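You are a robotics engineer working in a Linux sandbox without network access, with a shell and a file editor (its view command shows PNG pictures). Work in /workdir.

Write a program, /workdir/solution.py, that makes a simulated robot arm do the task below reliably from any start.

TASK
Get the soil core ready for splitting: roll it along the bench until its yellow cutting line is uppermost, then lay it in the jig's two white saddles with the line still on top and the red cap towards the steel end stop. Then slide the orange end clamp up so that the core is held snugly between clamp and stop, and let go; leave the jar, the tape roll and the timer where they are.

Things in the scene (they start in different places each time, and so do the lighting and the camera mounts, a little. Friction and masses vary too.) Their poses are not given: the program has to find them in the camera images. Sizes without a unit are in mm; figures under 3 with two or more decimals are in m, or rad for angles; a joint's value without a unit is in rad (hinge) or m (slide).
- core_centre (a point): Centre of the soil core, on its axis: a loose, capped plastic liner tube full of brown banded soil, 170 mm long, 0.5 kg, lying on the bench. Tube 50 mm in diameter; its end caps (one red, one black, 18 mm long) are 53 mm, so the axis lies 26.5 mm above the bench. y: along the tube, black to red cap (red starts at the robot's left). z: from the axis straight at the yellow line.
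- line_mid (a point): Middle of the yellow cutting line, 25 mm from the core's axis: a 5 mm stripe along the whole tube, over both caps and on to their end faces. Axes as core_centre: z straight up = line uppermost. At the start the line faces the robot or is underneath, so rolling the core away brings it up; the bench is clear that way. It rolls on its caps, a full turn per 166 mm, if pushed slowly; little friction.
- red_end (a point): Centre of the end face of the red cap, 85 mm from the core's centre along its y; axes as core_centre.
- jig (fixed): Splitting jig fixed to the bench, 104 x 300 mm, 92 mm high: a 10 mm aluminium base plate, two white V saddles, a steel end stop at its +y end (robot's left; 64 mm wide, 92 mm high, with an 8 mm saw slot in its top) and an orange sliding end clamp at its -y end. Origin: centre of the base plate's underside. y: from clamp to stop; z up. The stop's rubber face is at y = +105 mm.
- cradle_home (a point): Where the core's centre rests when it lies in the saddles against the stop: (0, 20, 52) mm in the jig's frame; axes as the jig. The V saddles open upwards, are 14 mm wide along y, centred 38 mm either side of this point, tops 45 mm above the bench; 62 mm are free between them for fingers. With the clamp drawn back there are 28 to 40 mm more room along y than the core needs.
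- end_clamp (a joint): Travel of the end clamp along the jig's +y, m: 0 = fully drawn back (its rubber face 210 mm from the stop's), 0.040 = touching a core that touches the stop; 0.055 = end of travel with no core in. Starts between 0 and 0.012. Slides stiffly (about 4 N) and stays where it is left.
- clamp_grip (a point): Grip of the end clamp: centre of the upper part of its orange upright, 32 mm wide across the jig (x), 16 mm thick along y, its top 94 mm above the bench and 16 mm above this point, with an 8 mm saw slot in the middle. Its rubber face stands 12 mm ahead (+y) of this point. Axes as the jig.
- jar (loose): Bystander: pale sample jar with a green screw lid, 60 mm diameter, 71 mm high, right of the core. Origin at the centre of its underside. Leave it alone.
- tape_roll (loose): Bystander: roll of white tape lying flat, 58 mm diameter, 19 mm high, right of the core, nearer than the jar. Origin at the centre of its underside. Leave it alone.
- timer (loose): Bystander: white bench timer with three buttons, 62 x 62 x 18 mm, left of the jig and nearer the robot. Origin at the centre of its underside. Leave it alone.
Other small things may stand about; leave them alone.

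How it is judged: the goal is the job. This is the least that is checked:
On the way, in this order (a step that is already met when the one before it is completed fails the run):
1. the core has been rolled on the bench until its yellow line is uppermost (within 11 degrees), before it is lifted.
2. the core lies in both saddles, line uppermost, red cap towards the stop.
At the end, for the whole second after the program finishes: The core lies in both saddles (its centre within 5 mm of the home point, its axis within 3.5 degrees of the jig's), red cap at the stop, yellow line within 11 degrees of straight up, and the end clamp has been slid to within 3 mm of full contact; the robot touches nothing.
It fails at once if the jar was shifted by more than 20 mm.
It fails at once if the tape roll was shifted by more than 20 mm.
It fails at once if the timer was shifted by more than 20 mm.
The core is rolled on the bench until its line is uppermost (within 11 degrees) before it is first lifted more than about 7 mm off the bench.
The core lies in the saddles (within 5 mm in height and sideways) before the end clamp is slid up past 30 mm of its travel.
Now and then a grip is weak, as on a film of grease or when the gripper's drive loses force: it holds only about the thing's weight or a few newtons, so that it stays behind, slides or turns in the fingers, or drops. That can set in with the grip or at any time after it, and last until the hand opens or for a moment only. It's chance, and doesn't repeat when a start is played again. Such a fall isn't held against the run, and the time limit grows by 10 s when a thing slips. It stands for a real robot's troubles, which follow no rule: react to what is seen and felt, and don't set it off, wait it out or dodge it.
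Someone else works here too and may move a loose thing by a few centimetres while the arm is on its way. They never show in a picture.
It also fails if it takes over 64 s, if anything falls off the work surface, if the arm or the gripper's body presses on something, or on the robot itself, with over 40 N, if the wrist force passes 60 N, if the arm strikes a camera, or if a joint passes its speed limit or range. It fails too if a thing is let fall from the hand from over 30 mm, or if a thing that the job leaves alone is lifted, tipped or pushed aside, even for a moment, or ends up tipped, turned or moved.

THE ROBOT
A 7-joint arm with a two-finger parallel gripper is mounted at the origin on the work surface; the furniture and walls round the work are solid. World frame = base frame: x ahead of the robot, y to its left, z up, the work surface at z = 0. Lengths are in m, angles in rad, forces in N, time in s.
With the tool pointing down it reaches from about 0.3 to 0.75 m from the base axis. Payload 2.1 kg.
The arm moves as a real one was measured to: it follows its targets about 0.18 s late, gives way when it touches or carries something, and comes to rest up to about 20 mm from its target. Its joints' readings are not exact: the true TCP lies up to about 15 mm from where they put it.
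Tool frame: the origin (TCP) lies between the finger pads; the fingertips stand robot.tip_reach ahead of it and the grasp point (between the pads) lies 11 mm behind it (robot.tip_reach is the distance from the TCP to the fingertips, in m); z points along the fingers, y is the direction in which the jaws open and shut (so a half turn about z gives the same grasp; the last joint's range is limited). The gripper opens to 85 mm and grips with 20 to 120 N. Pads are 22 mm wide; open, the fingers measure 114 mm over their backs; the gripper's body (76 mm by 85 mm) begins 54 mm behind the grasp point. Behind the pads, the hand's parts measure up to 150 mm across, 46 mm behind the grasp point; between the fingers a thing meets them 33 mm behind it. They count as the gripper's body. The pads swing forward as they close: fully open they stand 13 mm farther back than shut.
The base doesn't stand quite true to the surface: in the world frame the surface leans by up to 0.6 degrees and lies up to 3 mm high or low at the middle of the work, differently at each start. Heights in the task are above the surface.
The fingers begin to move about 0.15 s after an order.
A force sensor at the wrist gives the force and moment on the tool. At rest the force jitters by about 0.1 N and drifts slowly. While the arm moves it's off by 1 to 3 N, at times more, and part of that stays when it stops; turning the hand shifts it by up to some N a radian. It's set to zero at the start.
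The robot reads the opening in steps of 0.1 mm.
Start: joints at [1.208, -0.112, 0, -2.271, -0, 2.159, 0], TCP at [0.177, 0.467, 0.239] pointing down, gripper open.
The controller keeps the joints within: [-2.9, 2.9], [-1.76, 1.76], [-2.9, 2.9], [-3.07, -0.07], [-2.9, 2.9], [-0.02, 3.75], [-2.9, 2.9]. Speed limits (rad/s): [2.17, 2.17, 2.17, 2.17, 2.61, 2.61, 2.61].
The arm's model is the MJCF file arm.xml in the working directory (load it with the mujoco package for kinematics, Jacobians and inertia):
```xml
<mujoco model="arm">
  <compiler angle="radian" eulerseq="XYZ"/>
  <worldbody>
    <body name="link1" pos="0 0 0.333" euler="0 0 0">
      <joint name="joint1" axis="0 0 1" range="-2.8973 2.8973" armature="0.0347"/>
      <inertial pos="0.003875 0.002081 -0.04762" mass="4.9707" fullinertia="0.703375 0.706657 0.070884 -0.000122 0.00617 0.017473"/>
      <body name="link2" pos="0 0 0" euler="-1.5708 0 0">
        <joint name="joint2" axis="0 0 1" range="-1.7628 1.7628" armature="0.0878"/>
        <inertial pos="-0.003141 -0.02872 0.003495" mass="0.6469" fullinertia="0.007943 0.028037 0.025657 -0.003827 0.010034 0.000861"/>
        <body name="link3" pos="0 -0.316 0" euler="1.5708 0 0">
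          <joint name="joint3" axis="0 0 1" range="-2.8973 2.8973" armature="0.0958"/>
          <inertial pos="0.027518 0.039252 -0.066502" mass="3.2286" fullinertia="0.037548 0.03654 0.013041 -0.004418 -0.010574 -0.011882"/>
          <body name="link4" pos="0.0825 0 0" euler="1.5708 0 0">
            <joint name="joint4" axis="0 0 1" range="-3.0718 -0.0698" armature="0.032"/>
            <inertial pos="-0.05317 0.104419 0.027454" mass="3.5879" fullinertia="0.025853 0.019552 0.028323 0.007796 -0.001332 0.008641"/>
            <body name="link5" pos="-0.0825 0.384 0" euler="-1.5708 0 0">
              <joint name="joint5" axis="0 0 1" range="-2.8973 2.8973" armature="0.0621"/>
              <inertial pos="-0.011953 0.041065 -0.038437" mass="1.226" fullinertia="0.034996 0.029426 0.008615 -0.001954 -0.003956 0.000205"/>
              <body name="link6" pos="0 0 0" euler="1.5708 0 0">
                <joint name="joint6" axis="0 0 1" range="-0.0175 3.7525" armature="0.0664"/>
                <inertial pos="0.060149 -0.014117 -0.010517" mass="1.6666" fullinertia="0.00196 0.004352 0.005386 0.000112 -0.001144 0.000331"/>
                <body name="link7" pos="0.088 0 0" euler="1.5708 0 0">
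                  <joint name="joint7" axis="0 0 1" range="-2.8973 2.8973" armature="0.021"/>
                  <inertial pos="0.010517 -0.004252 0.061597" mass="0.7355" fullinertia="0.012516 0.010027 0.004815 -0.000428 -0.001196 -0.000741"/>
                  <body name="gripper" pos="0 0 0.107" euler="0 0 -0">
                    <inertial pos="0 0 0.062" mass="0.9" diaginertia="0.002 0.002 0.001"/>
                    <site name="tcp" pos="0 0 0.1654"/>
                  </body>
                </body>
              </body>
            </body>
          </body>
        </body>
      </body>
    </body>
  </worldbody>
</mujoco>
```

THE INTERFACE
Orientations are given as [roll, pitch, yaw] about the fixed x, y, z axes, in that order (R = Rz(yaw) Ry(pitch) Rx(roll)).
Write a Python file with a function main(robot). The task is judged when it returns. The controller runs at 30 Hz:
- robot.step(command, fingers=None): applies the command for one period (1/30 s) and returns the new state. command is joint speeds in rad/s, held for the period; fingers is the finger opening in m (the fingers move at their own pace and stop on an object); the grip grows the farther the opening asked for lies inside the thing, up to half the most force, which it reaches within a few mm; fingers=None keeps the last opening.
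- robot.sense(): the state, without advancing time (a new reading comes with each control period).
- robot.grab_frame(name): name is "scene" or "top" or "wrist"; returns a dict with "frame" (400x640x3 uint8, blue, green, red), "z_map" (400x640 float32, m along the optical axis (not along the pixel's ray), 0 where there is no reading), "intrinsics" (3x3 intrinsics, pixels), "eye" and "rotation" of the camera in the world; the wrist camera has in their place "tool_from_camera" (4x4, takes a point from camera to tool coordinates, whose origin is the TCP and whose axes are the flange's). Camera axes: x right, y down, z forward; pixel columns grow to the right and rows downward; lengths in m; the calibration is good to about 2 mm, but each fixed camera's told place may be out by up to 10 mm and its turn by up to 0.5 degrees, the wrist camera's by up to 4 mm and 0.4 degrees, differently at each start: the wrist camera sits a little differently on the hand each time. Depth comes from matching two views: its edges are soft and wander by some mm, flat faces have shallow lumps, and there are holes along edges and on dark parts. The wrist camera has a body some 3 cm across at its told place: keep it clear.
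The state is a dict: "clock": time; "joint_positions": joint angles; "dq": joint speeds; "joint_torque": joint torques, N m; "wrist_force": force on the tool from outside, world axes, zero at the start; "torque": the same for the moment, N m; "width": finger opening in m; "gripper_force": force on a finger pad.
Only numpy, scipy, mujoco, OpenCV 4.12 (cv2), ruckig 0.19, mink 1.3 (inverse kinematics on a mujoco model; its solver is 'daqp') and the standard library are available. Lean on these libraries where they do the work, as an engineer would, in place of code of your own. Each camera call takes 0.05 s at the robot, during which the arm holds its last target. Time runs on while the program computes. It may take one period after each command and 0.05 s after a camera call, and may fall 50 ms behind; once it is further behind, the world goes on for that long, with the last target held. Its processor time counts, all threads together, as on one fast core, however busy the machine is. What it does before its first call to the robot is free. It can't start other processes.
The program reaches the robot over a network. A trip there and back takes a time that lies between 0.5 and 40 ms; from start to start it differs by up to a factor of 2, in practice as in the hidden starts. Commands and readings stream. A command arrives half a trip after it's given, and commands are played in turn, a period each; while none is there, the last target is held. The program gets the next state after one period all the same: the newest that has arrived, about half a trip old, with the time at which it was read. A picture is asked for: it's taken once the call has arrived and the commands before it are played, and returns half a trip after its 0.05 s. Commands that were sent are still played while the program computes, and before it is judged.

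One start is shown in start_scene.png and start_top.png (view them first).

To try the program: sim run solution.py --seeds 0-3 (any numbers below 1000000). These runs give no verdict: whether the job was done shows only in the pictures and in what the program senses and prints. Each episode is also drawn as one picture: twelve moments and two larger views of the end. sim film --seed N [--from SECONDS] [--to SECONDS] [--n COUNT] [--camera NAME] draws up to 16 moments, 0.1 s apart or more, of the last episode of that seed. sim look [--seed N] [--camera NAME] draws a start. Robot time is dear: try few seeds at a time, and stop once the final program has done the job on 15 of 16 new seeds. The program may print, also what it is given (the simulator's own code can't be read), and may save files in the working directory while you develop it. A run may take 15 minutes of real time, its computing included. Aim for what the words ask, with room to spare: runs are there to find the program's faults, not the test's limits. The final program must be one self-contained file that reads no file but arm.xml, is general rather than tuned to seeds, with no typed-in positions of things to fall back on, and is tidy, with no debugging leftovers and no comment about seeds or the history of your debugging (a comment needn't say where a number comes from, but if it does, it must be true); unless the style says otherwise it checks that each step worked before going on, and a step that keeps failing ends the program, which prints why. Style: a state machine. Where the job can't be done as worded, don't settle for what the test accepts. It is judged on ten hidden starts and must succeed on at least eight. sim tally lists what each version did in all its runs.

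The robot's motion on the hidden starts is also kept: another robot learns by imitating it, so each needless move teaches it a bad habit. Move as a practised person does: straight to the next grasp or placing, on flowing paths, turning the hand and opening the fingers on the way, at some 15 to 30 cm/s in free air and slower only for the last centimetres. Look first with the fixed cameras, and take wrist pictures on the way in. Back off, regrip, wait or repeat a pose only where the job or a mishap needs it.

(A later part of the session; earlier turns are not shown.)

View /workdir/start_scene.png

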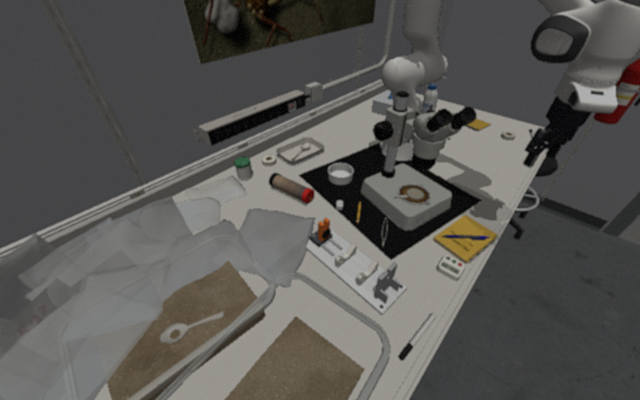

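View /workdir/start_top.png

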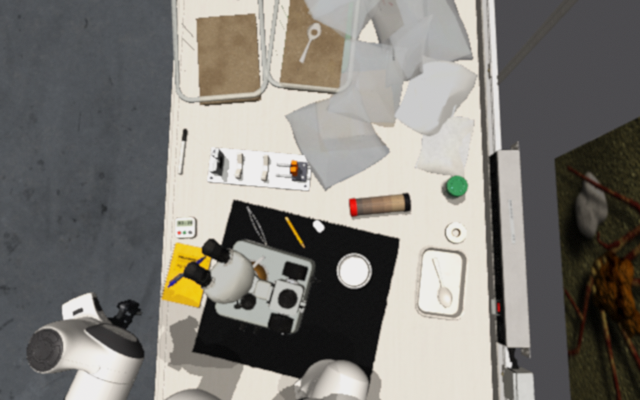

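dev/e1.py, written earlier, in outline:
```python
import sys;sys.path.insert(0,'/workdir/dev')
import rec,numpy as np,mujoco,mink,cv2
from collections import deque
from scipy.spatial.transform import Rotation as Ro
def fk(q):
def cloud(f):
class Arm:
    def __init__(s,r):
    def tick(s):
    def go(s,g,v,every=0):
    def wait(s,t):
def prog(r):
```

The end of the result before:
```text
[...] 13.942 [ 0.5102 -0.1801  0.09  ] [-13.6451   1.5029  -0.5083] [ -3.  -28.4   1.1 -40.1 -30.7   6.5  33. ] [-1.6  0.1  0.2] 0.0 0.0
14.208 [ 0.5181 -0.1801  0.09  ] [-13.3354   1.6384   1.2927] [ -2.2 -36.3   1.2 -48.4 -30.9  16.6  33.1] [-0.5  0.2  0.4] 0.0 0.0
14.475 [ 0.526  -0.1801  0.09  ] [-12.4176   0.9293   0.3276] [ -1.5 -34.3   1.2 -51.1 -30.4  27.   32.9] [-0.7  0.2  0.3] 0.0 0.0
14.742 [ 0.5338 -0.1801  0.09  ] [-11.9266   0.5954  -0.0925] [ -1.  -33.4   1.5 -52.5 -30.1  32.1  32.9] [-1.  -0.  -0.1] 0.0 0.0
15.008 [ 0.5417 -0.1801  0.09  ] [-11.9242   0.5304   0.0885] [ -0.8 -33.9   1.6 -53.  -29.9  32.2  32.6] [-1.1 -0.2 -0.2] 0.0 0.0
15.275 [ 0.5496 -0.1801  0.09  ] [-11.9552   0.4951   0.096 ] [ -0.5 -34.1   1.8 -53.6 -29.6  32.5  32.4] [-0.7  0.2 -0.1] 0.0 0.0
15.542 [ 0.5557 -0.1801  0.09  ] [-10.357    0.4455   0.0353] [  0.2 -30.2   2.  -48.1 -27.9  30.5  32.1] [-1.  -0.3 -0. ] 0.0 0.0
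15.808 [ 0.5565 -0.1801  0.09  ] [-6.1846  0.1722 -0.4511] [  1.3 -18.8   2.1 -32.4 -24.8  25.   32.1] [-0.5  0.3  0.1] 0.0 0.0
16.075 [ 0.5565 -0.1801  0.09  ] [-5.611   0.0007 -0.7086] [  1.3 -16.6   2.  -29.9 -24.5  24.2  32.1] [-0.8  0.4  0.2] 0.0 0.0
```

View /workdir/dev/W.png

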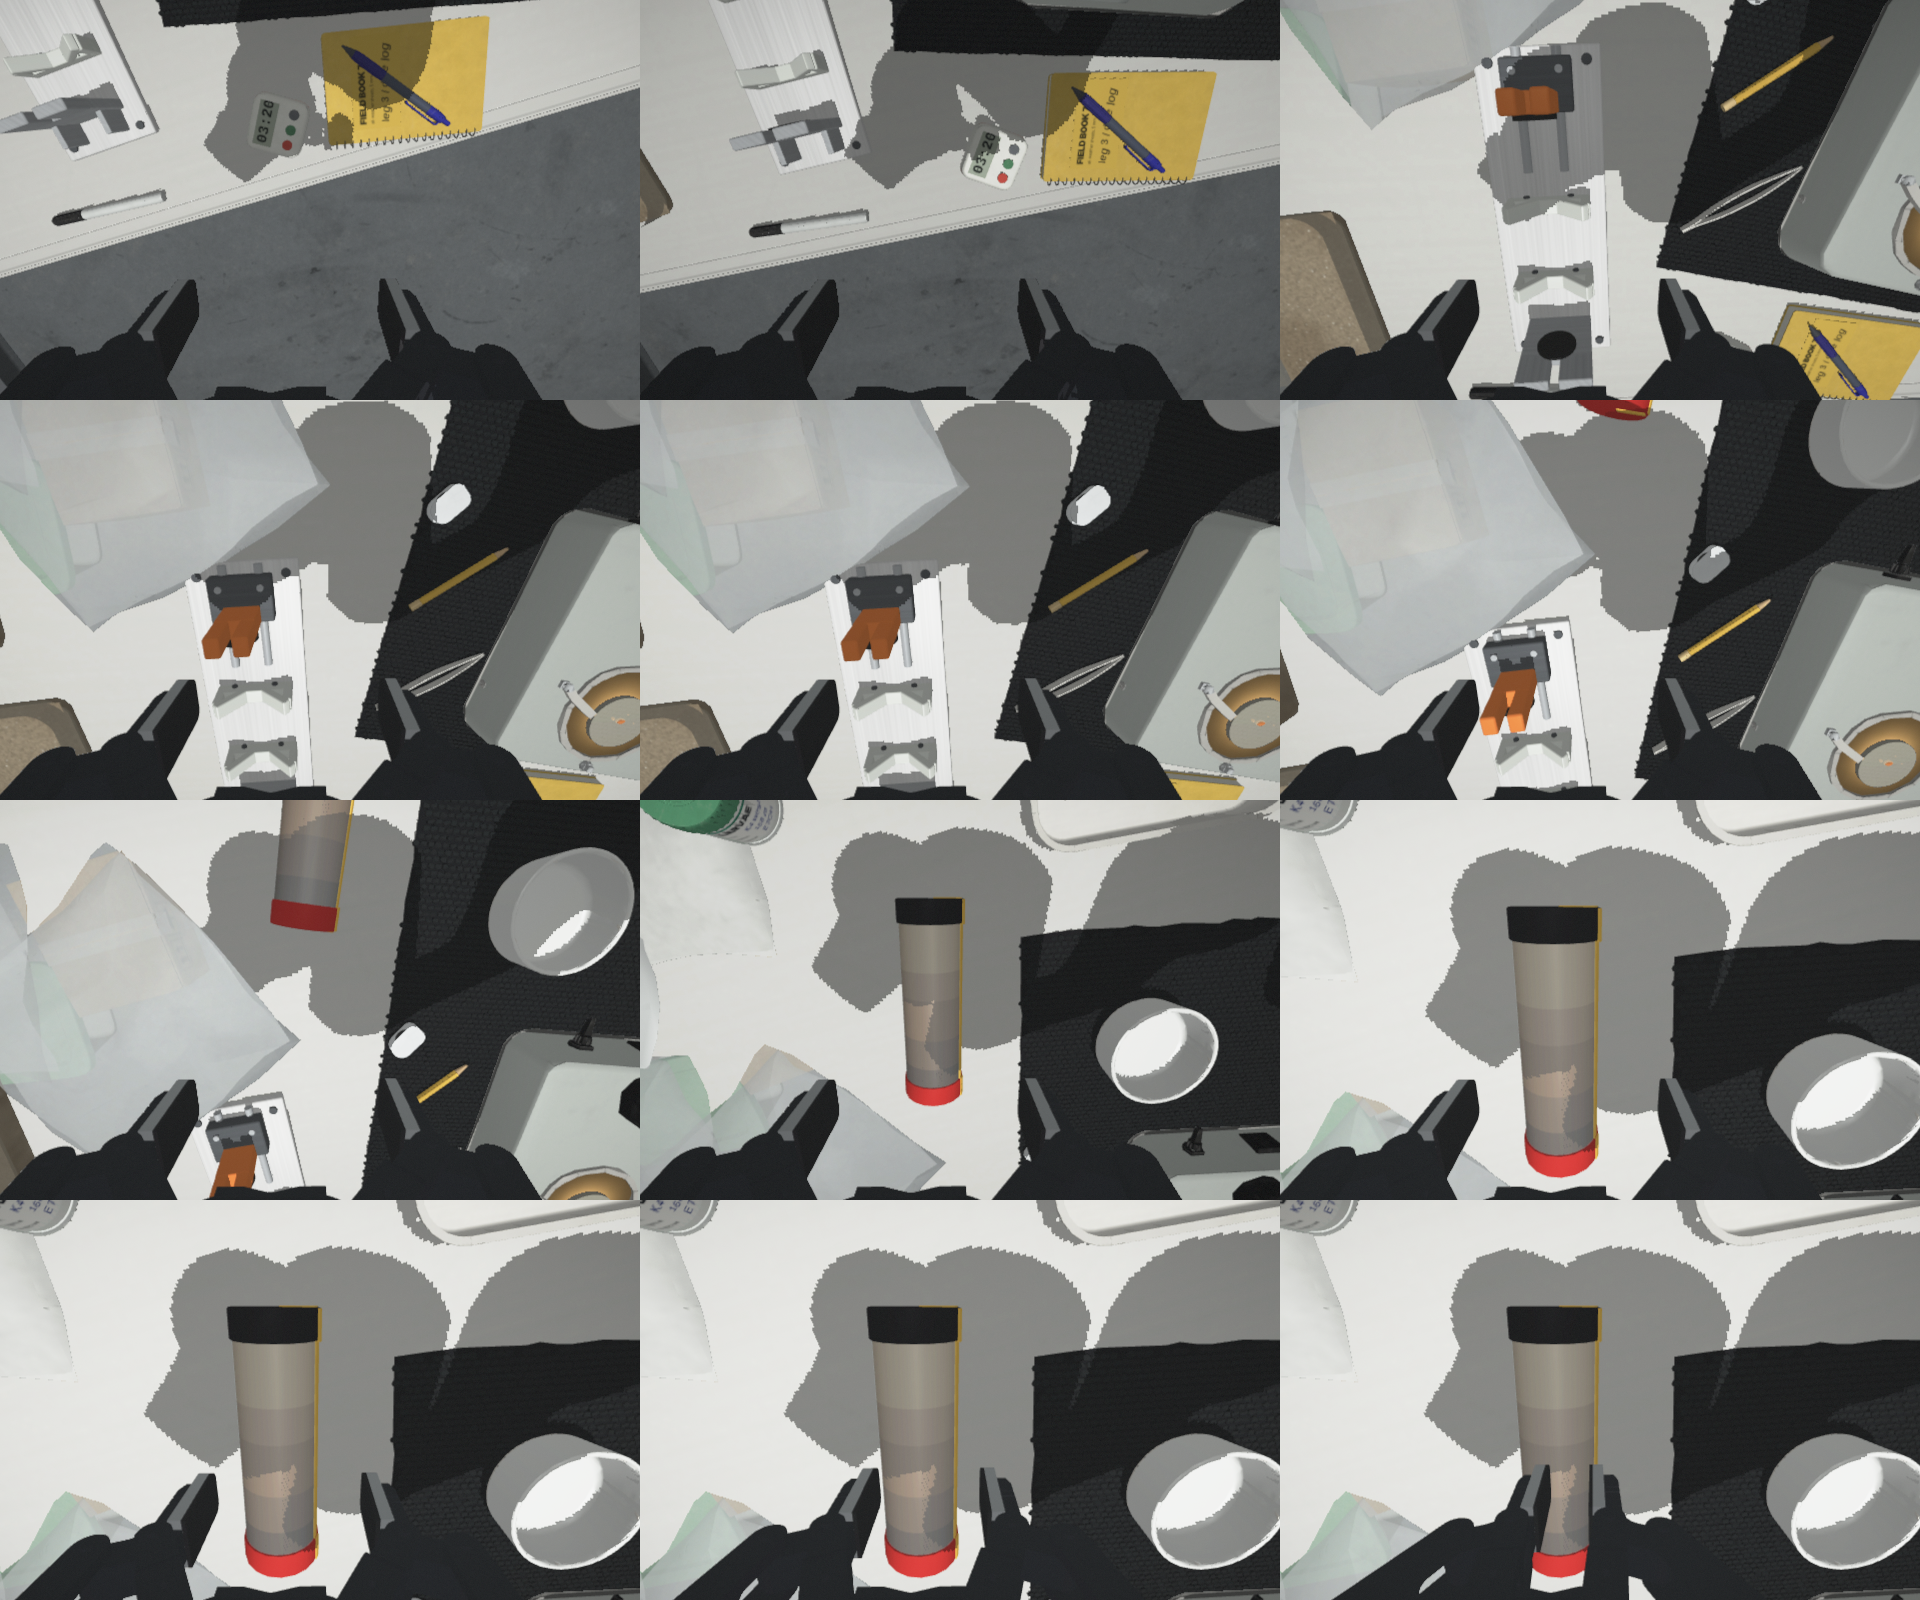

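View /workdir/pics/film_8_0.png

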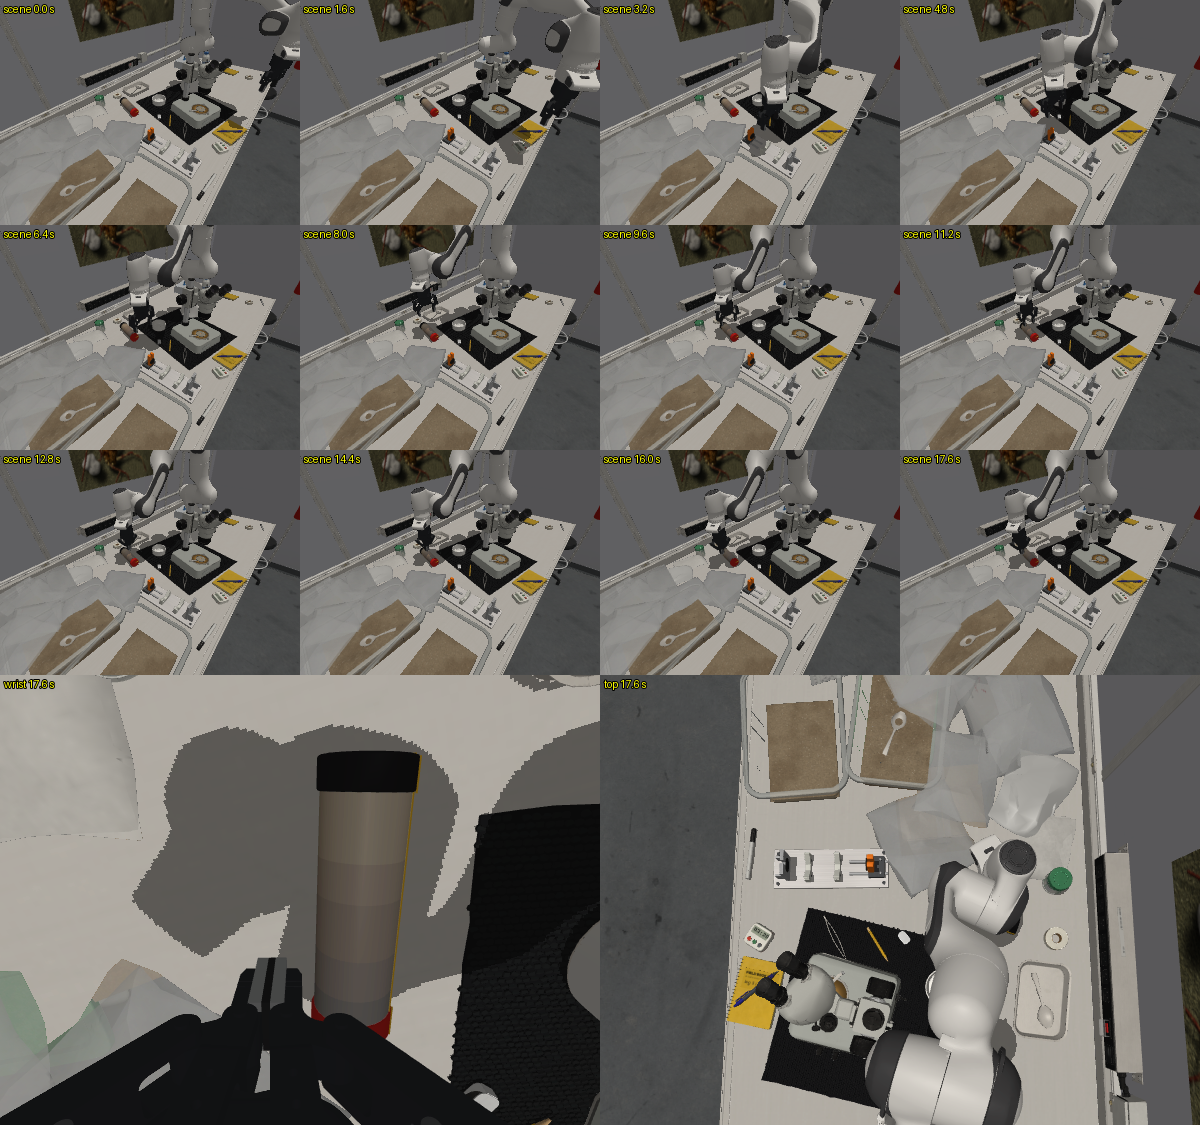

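```bash
cd /workdir; python -c "import matplotlib" ; cat > dev/a2.py <<'E'
import sys,pickle,numpy as np,cv2
from e1 import fk
np.set_printoptions(precision=4,suppress=True,linewidth=170)
def wc(e,q=None):
    f=e[2];p,R=fk(e[4]['joint_positions'] if q is None else q);z=f['z_map'];K=f['intrinsics'];v,u=np.mgrid[:400,:640]
    P=np.stack([(u-K[0,2])/K[0,0]*z,(v-K[1,2])/K[1,1]*z,z],-1);T=f['tool_from_camera']
    return (P@T[:3,:3].T+T[:3,3])@R.T+p
if __name__=='__main__':
  I=[]
  for fn in(0,1):
    L=pickle.load(open(f'dev/e1_{fn}.pkl','rb'))
    q=L[0][4]['joint_positions'].copy();E=[];V=[]
    for e in L:
        if e[0]=='step':
            q+=np.array(e[1])/30;E.append(q-e[3]['joint_positions']);V.append(e[3]['dq'])
    E=np.array(E);V=np.array(V)
    for j in range(7):
        m=abs(V[:,j])>.02;A=np.c_[V[m,j],np.sign(V[m,j]),np.ones(m.sum())];c=np.linalg.lstsq(A,E[m,j],rcond=None)[0];print(j+1,c,(A@c-E[m,j]).std().round(4))
    F=[e for e in L if e[0]=='frame' and e[1]=='wrist']
    for k in(2,7,8):
        P=wc(F[k]);im=cv2.applyColorMap(np.clip((P[...,2]+.02)/.12*255,0,255).astype('u1'),cv2.COLORMAP_TURBO);im[F[k][2]['z_map']==0]=0;I.append(im)
    for k in (2,3,6,7,8):
        P=wc(F[k]);Q=P[F[k][2]['z_map']>0];m=abs(Q[:,2])<.015
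        for t in(.008,.004,.003,.003):
            A=np.c_[Q[:,:2]-[.55,0],np.ones(len(Q))];c=np.linalg.lstsq(A[m],Q[m,2],rcond=None)[0];m=abs(A@c-Q[:,2])<t
        print('plane',k,c,(A@c-Q[:,2])[m].std())
  cv2.imwrite('dev/W.png',np.vstack([np.hstack(I[i:i+3]) for i in(0,3)]))
E
python dev/a2.py
```

View /workdir/dev/W.png

```text
1 [ 0.1507  0.0042 -0.0042] 0.0133
2 [ 0.2204  0.0202 -0.0086] 0.0181
3 [ 0.1708  0.0023 -0.0023] 0.0053
4 [0.2378 0.0216 0.0048] 0.0169
5 [0.1185 0.0235 0.0032] 0.0036
6 [ 0.1765  0.0254 -0.0048] 0.0106
7 [ 0.1783  0.0122 -0.0122] 0.0164
plane 2 [ 0.0091 -0.0103  0.0085] 0.0010716620322968125
plane 3 [ 0.0062 -0.0093  0.0074] 0.001065742150024707
plane 6 [ 0.0027 -0.0107  0.0055] 0.001056190150521248
plane 7 [ 0.0027 -0.0105  0.0055] 0.0010400471956293514
plane 8 [ 0.0018 -0.0073  0.0059] 0.001003849901929968
1 [ 0.1565  0.0036 -0.0038] 0.0137
2 [ 0.2193  0.0203 -0.0084] 0.0179
3 [ 0.1738  0.002  -0.002 ] 0.0055
4 [0.2342 0.0228 0.005 ] 0.0167
5 [0.1198 0.0224 0.0037] 0.0034
6 [ 0.1777  0.0251 -0.0052] 0.0101
7 [ 0.1899  0.0098 -0.0098] 0.0154
plane 2 [ 0.0217 -0.0052  0.0113] 0.0010757170707572411
plane 3 [ 0.019  -0.0048  0.0103] 0.0010974853346771537
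plane 6 [ 0.0142 -0.0084  0.0083] 0.001024827406719389
plane 7 [ 0.0135 -0.0085  0.0073] 0.001032282117495223
plane 8 [ 0.0137 -0.0058  0.008 ] 0.0009729196096335511
Traceback (most recent call last):
  File "<string>", line 1, in <module>
    import matplotlib
ModuleNotFoundError: No module named 'matplotlib'
```

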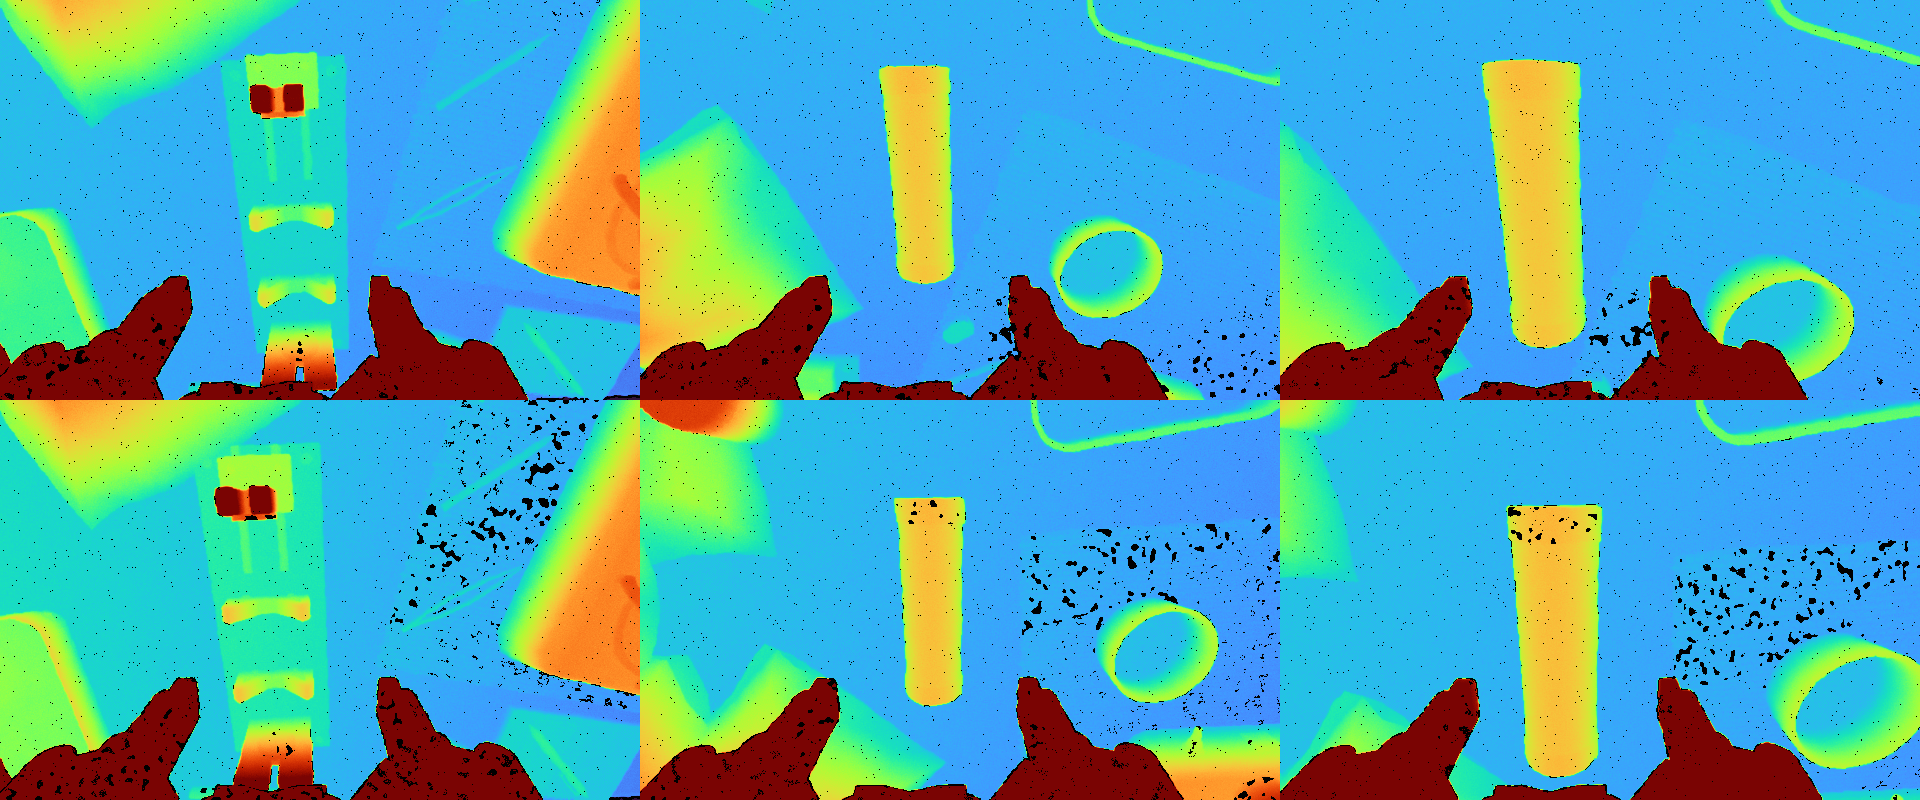

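```bash
cd /workdir; cat > dev/a3.py <<'E'
import sys,pickle,numpy as np,mujoco
from scipy.optimize import least_squares
np.set_printoptions(precision=3,suppress=True,linewidth=170)
m=mujoco.MjModel.from_xml_path('arm.xml');D=mujoco.MjData(m);m.opt.timestep=1/300
L=pickle.load(open('dev/e1_0.pkl','rb'))
q0=L[0][4]['joint_positions'].copy();q=q0.copy();T=[];QT=[];Q=[]
for e in L:
    if e[0]=='step': q=q+np.array(e[1])/30;T.append(e[3]['clock']);QT.append(q);Q.append(e[3]['joint_positions'])
T=np.array(T);QT=np.array(QT);Q=np.array(Q);n=np.searchsorted(T,9.5);
Kq=np.array([40,30,50,25,35,25,10.]);Kd=np.array([4,6,5,5,3,2,1.])
def sim(x):
    m.dof_frictionloss[:]=abs(x[:7]);b=x[7:14];dl=x[14]*.01;Kx=np.r_[[x[15]*100]*3,[x[16]*10]*3];Kxd=np.r_[[x[17]*10]*3,[x[18]]*3]
    m.dof_damping[:]=Kd*x[19];m.dof_solimp[:,:2]=.999
    mujoco.mj_resetData(m,D);D.qpos[:]=q0;D.time=T[0]-.04;J=np.zeros((6,7));o=[];tt=[]
    ts=np.arange(D.time,T[n],m.opt.timestep)
    tk=np.c_[T-1/30,T-1e-4].ravel();qk=np.stack([np.vstack([q0,QT[:-1]]),QT],1).reshape(-1,7);tk=np.maximum.accumulate(tk)
    tg=np.stack([np.interp(ts-dl,tk,qk[:,j]) for j in range(7)],1)
    for g in tg:
        mujoco.mj_step1(m,D);mujoco.mj_jacSite(m,D,J[:3],J[3:],0);e=g-D.qpos
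        D.qfrc_applied[:]=D.qfrc_bias+b+x[20]*Kq*e+J.T@(Kx*(J@e)-Kxd*(J@D.qvel));o.append(D.qpos.copy());mujoco.mj_step2(m,D)
    o=np.array(o);return (np.stack([np.interp(T[:n],ts,o[:,j]) for j in range(7)],1)-Q[:n])
x0=np.r_[[.5,1,.5,1,.8,.5,.4],np.zeros(7)+.01,2,4,1.5,3.7,2,1,1]
print(sim(x0).std(0))
r=least_squares(lambda x:np.r_[sim(x).ravel(),1e-3*(x-x0)],x0,diff_step=2e-2,max_nfev=30);print(r.x,sim(r.x).std(0)*1e3);np.save('dev/fit.npy',r.x)
E
time python dev/a3.py
```

```text
[0.007 0.007 0.004 0.009 0.005 0.006 0.011]
[ 0.762  1.357  0.762  1.155  1.448  1.193  0.49   0.042  1.314 -0.096 -0.873  0.136 -0.032  0.486  8.175  3.912  2.888  3.088  2.897  1.521  1.712] [1.907 1.394 1.199 2.092 1.242 0.901 1.164]

real	0m12.525s
user	0m17.069s
sys	0m0.067s
```

```bash
cd /workdir; cat > dev/a4.py <<'E'
from a2 import *
from scipy.spatial.transform import Rotation as Ro
out=[]
for fn in(0,1):
    L=pickle.load(open(f'dev/e1_{fn}.pkl','rb'))
    F=[e for e in L if e[0]=='frame' and e[1]=='wrist']
    def clamp(e,q=None):
        P=wc(e,q);h=cv2.cvtColor(e[2]['frame'],cv2.COLOR_BGR2HSV);m=(h[...,0]>6)&(h[...,0]<17)&(h[...,1]>140)&(P[...,2]>.094)&(P[...,2]<.12)&(P[...,0]>.5)&(e[2]['z_map']>0)
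        return P[m].mean(0)
    for k in(2,3,4):print(k,clamp(F[k]))
    S=[e[3] for e in L if e[0]=='step']+[e[4] for e in F];S.sort(key=lambda s:s['clock']);T=[s['clock'] for s in S];Q=np.array([s['joint_positions'] for s in S])
    for k in(5,6):
      for dt in(-.05,-.025,0,.025):print(k,F[k][4]['clock']-F[k][3]['clock'],dt,clamp(F[k],[np.interp(F[k][4]['clock']+dt,T,Q[:,j]) for j in range(7)]))
    e=F[2];P=wc(e)[e[2]['z_map']>0];C=e[2]['frame'][e[2]['z_map']>0];m=abs(P[:,2])<.015
    for t in(.008,.004,.003,.003):
        A=np.c_[P[:,:2],np.ones(len(P))];c=np.linalg.lstsq(A[m],P[m,2],rcond=None)[0];m=abs(A@c-P[:,2])<t
    P[:,2]-=A@c
    m=(abs(P[:,0]-.6)<.085)&(P[:,1]>.125)&(P[:,1]<.3)&(P[:,2]>.006)&(P[:,2]<.013)
    s=(abs(P[:,0]-.6)<.085)&(P[:,1]>.16)&(P[:,1]<.3)&(P[:,2]>.035)&(P[:,2]<.05)
    a=P[s&(P[:,1]<.23)][:,:2];b=P[s&(P[:,1]>.23)][:,:2];a=(a.min(0)+a.max(0))/2;b=(b.min(0)+b.max(0))/2;y=(b-a)/np.linalg.norm(b-a);o=(a+b)/2-.02*y
    J=np.c_[(P[:,:2]-o)@[y[1],-y[0]],(P[:,:2]-o)@y,P[:,2]]*1000
    k=(abs(J[:,0])<70)&(abs(J[:,1])<165)&(J[:,2]<105);J=J[k];C=C[k]
    im=np.full((520,1500,3),255,'u1')
    def put(u,v,C):
        k=(u>=0)&(u<1500)&(v>=0)&(v<520);im[v[k].astype(int),u[k].astype(int)]=C[k]*.7
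    for g in range(-160,161,10): cv2.line(im,(int(500+3*g),0),(int(500+3*g),520),(230,230,200) if g%50 else (200,150,100))
    for g in range(-60,61,10): cv2.line(im,(int(1250+4*g),0),(int(1250+4*g),520),(230,230,200) if g%50 else (200,150,100))
    for g in range(0,101,10): cv2.line(im,(0,450-4*g),(1500,450-4*g),(230,230,200) if g%50 else (200,150,100))
    put(500+3*J[:,1],450-4*J[:,2],C);k=(J[:,1]>-40);put(1250+4*J[k,0],450-4*J[k,2],C[k]);out.append(im)
cv2.imwrite('dev/W.png',np.vstack(out))
E
python dev/a4.py
```

View /workdir/dev/W.png

```text
2 [0.6115 0.1114 0.1007]
3 [0.6096 0.1091 0.0992]
4 [0.6081 0.1067 0.0986]
5 0.05830000000000002 -0.05 [0.6073 0.1065 0.0985]
5 0.05830000000000002 -0.025 [0.605  0.1004 0.0984]
5 0.05830000000000002 0 [0.6025 0.0944 0.0982]
5 0.05830000000000002 0.025 [0.6    0.0883 0.0981]
6 0.04999999999999982 -0.05 [0.612  0.1071 0.0978]
6 0.04999999999999982 -0.025 [0.6093 0.1022 0.0976]
6 0.04999999999999982 0 [0.6067 0.0973 0.0974]
6 0.04999999999999982 0.025 [0.6039 0.0921 0.0973]
2 [0.6305 0.1126 0.1047]
3 [0.6285 0.1099 0.1026]
4 [0.6278 0.1075 0.1021]
5 0.05000000000000071 -0.05 [0.6273 0.1095 0.1016]
5 0.05000000000000071 -0.025 [0.6261 0.1028 0.1015]
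5 0.05000000000000071 0 [0.6249 0.0962 0.1015]
5 0.05000000000000071 0.025 [0.6236 0.0894 0.1014]
6 0.04999999999999982 -0.05 [0.6298 0.0856 0.1018]
6 0.04999999999999982 -0.025 [0.6287 0.0796 0.1016]
6 0.04999999999999982 0 [0.6276 0.0737 0.1014]
6 0.04999999999999982 0.025 [0.6264 0.0676 0.1011]
```

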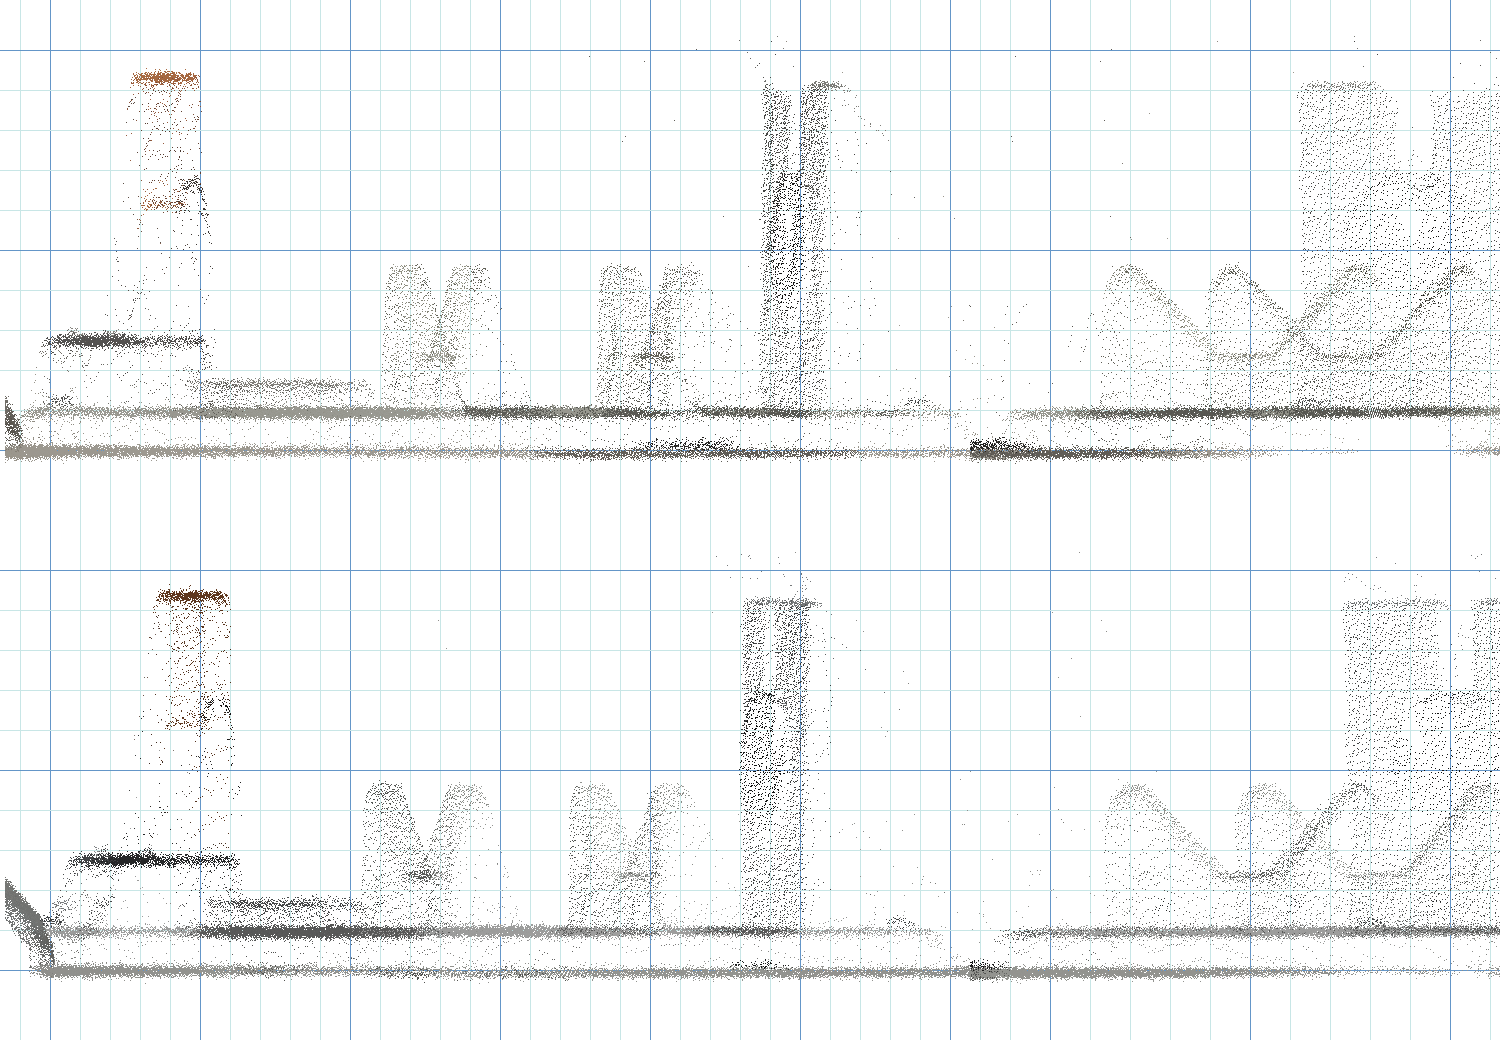

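```bash
cd /workdir; cat > dev/sur.py <<'E'
import numpy as np,mujoco
from collections import deque
x=np.load('/workdir/dev/fit.npy')
class Sur:
    def __init__(s,q0):
        s.m=m=mujoco.MjModel.from_xml_path('arm.xml');s.D=mujoco.MjData(m);m.opt.timestep=1/300
        m.dof_frictionloss[:]=abs(x[:7]);m.dof_damping[:]=np.array([4,6,5,5,3,2,1.])*x[19];m.dof_solimp[:,:2]=.999
        s.D.qpos[:]=q0;s.t=np.array(q0,float);s.b=deque([s.t.copy()]*25,25);s.F=np.zeros(3)
    def sense(s): return dict(clock=s.D.time,joint_positions=s.D.qpos.copy(),dq=s.D.qvel.copy(),wrist_force=s.F,width=.085,gripper_force=0)
    def step(s,v,fingers=None):
        m,D=s.m,s.D;J=np.zeros((6,7));Kx=np.r_[[x[15]*100]*3,[x[16]*10]*3];Kxd=np.r_[[x[17]*10]*3,[x[18]]*3]
        for _ in range(10):
            s.t=s.t+v/300;s.b.append(s.t);mujoco.mj_step1(m,D);mujoco.mj_jacSite(m,D,J[:3],J[3:],0);e=s.b[0]-D.qpos
            D.qfrc_applied[:]=D.qfrc_bias+x[7:14]+x[20]*np.array([40,30,50,25,35,25,10.])*e+J.T@(Kx*(J@e)-Kxd*(J@D.qvel))+J[:3].T@s.F;mujoco.mj_step2(m,D)
        return s.sense()
E
cat > dev/a5.py <<'E'
from e1 import *
from sur import Sur
np.set_printoptions(precision=1,suppress=True,linewidth=190)
# reference path
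class Dummy:
    def __init__(s): s.q=np.array([1.208,-.107,0,-2.271,0,2.159,0]);s.Q=[]
    def sense(s): return dict(joint_positions=s.q)
    def step(s,v,f): s.q=s.q+v/30;s.Q.append(s.q);return s.sense()
d=Dummy();q0=d.q.copy();A=Arm(d);Y=np.pi/2;marks=[]
def mk(): A.wait(.7);marks.append(len(d.Q)-1)
A.go([.47,.48,.24,1.3,-.15],.28);A.go([.6,.28,.2,Y,-.35],.28);A.go([.48,-.17,.13,Y,-.35],.28);A.go([.48,-.17,.06,Y,-.35],.15);A.go([.48,-.17,.018,Y,-.35],.08);mk()
r0=len(d.Q);A.go([.55,-.17,.018,Y,-.35],.04);mk();r1=len(d.Q);A.go([.55,-.17,.14,Y,-.35],.2);A.go([.6,.24,.14,Y,-.35],.25);marks.append(len(d.Q)+16);A.go([.6,.24,.07,Y,-.35],.12);A.go([.6,.24,.045,Y,-.35],.04);mk();A.wait(1);mk()
Q=np.array(d.Q)
band=np.array([.004,.02,.003,.02,.022,.024,.012])
for kp,ki,fb,lag in[(0,0,0,6),(0,0,1,6),(0,2,0,6),(0,2,1,6),(.5,2,1,6),(.5,3,.7,6),(.5,3,0,6),(1,3,0,6),(1,4,.7,6),(1,4,.7,5),(1,4,0,5),(1.5,5,0,5)]:
    S=Sur(q0);st=S.sense();I=np.zeros(7);t=q0.copy();s=np.zeros(7);E=[]
    for k,q in enumerate(Q):
        if k==r1+8:S.F=np.array([0,0,-4.9])
        e=Q[max(k-lag,0)]-st['joint_positions'];I=np.clip(I+ki*e/30,-.06,.06)
        s=np.clip(s+(q-Q[max(k-1,0)])/.002,-1,1)
        u=q+kp*e+I+fb*band*s;st=S.step((u-t)*30);t=u
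        a,R=fk(st['joint_positions']);b,R2=fk(Q[max(k-lag+1,0)]);E.append(np.r_[a-b,Ro.from_matrix(R@R2.T).as_rotvec()]*1e3)
    E=np.array(E);print(kp,ki,fb,lag,'marks',np.linalg.norm(E[marks,:3],axis=1),'rot',np.linalg.norm(E[marks,3:],axis=1),'roll max',abs(E[r0:r1]).max(0),'all',abs(E[:,:3]).max(0))
import pickle
out=[]
for i in range(6):
    f=pickle.load(open(f'dev/cap{i}.pkl','rb'))['wrist'];z=f['z_map'];K=f['intrinsics'];v,u=np.mgrid[:400,:640];T=f['tool_from_camera']
    P=(np.stack([(u-K[0,2])/K[0,0]*z,(v-K[1,2])/K[1,1]*z,z],-1)@T[:3,:3].T+T[:3,3])[z>0]*1e3
    P=P[(P[:,2]<10)&(P[:,2]>-60)&(abs(P[:,1])<70)]
    k=(P[:,2]>-30)&(abs(P[:,0])<7)&(abs(P[:,1])<52);print(i,np.median(P[k&(P[:,1]<0),1]),np.median(P[k&(P[:,1]>0),1]),np.percentile(P[P[:,2]>-30,0],10),np.percentile(P[:,2],99.5))
    im=np.full((300,900,3),255,'u1')
    for g in range(-60,11,10):cv2.line(im,(0,250+4*g),(900,250+4*g),(200,230,200))
    for g in range(-70,71,10):cv2.line(im,(300+4*g,0),(300+4*g,300),(200,230,200))
    for g in range(-30,31,10):cv2.line(im,(750+4*g,0),(750+4*g,300),(200,230,200))
    im[(250+4*P[:,2]).astype(int),(300+4*P[:,1]).astype(int)]=0;im[(250+4*P[:,2]).astype(int),np.clip(750+4*P[:,0],0,899).astype(int)]=0;out.append(im)
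cv2.imwrite('dev/W.png',np.vstack([np.hstack(out[i:i+2]) for i in(0,2,4)]))
E
python dev/a5.py
```

View /workdir/dev/W.png

```text
0 0 0 6 marks [ 6.1  5.7 11.4 10.9 10.5] rot [18.8 15.6 11.9 27.4 26.6] roll max [ 6.6  2.1  2.3 14.4 12.3 14.1] all [12.1  8.3 24.9]
0 0 1 6 marks [ 6.6  8.  10.8 16.1 15.9] rot [25.5 24.1 13.2 22.2 21.7] roll max [ 6.5  4.   6.1 13.9 13.  24.1] all [13.   8.9 24.7]
0 2 0 6 marks [2.9 1.7 4.3 2.7 0.5] rot [3.8 1.9 6.5 2.1 1.1] roll max [ 1.3  0.8  2.6  8.1 15.3 10.1] all [11.6 11.  22.1]
0 2 1 6 marks [8.2 1.7 7.4 6.3 1.8] rot [ 7.3  1.9 14.6 10.6  1.9] roll max [11.9  4.6  5.8 12.7 23.   5.6] all [16.9  7.8 16.3]
0.5 2 1 6 marks [5.5 1.1 6.5 3.  1.5] rot [ 7.7  1.5 10.3  6.6  3.6] roll max [ 7.2  3.6  4.8 10.2 19.8  3.8] all [12.8  7.5 17.3]
0.5 3 0.7 6 marks [5.1 1.3 6.  2.5 0.8] rot [6.2 1.5 6.5 4.4 0.9] roll max [ 6.3  1.7  6.1  7.  12.9  2.5] all [10.7  8.  16.3]
0.5 3 0 6 marks [3.6 1.3 4.2 1.8 1.1] rot [4.8 1.3 9.2 2.2 1.5] roll max [ 1.6  1.4  3.5  5.8 12.7  8.5] all [10.1  9.1 19.2]
1 3 0 6 marks [19.6  2.9  3.9  3.2  1.1] rot [17.9  2.1  9.1  4.2  2. ] roll max [ 8.6 15.7  4.4  9.3 14.7 18.8] all [15.4 25.3 17. ]
1 4 0.7 6 marks [ 51.7  42.2 243.7 289.4 403.9] rot [ 39.7  60.3 183.6 241.1 271.5] roll max [ 51.  110.8  37.9  46.9  38.9  88. ] all [313.1 506.  249.3]
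1 4 0.7 5 marks [ 60.2  52.8 325.3 380.4 441.4] rot [ 44.1  63.3 270.1 290.4 282.3] roll max [ 56.7 119.4  48.2  51.7  46.1  95.6] all [309.8 508.6 249.1]
1 4 0 5 marks [ 74.3 102.6 451.9 542.2 450.9] rot [ 54.   77.2 415.9 363.6 313.5] roll max [ 81.  151.9  72.8  66.3  62.9 120.4] all [336.5 534.3 254.6]
1.5 5 0 5 marks [ 566.5  507.2 1322.4  948.1 1174. ] rot [2185.5 2730.9 3013.3 2733.2 3080.6] roll max [1272.2  855.4 1146.1 2639.5 2709.2 2706.5] all [1445.4 1124.  1150.8]
0 -42.184922203956724 43.33434639808746 -8.54958727378952 -0.7798433708125143
1 -41.72333594323276 43.567838964312955 -11.918330458323037 -0.7959118068953112
2 -43.047208628495454 42.58168866290522 -9.296975031297691 1.2099788419378843
3 -39.211051200950656 46.420390797230624 -9.983428296845986 -0.47335958637068376
4 -41.610082226932946 43.62797146521602 -12.225916100738504 -1.211376903244326
5 -42.60739570340684 42.95851907842829 -14.149763054344174 -1.1953892092501088
```

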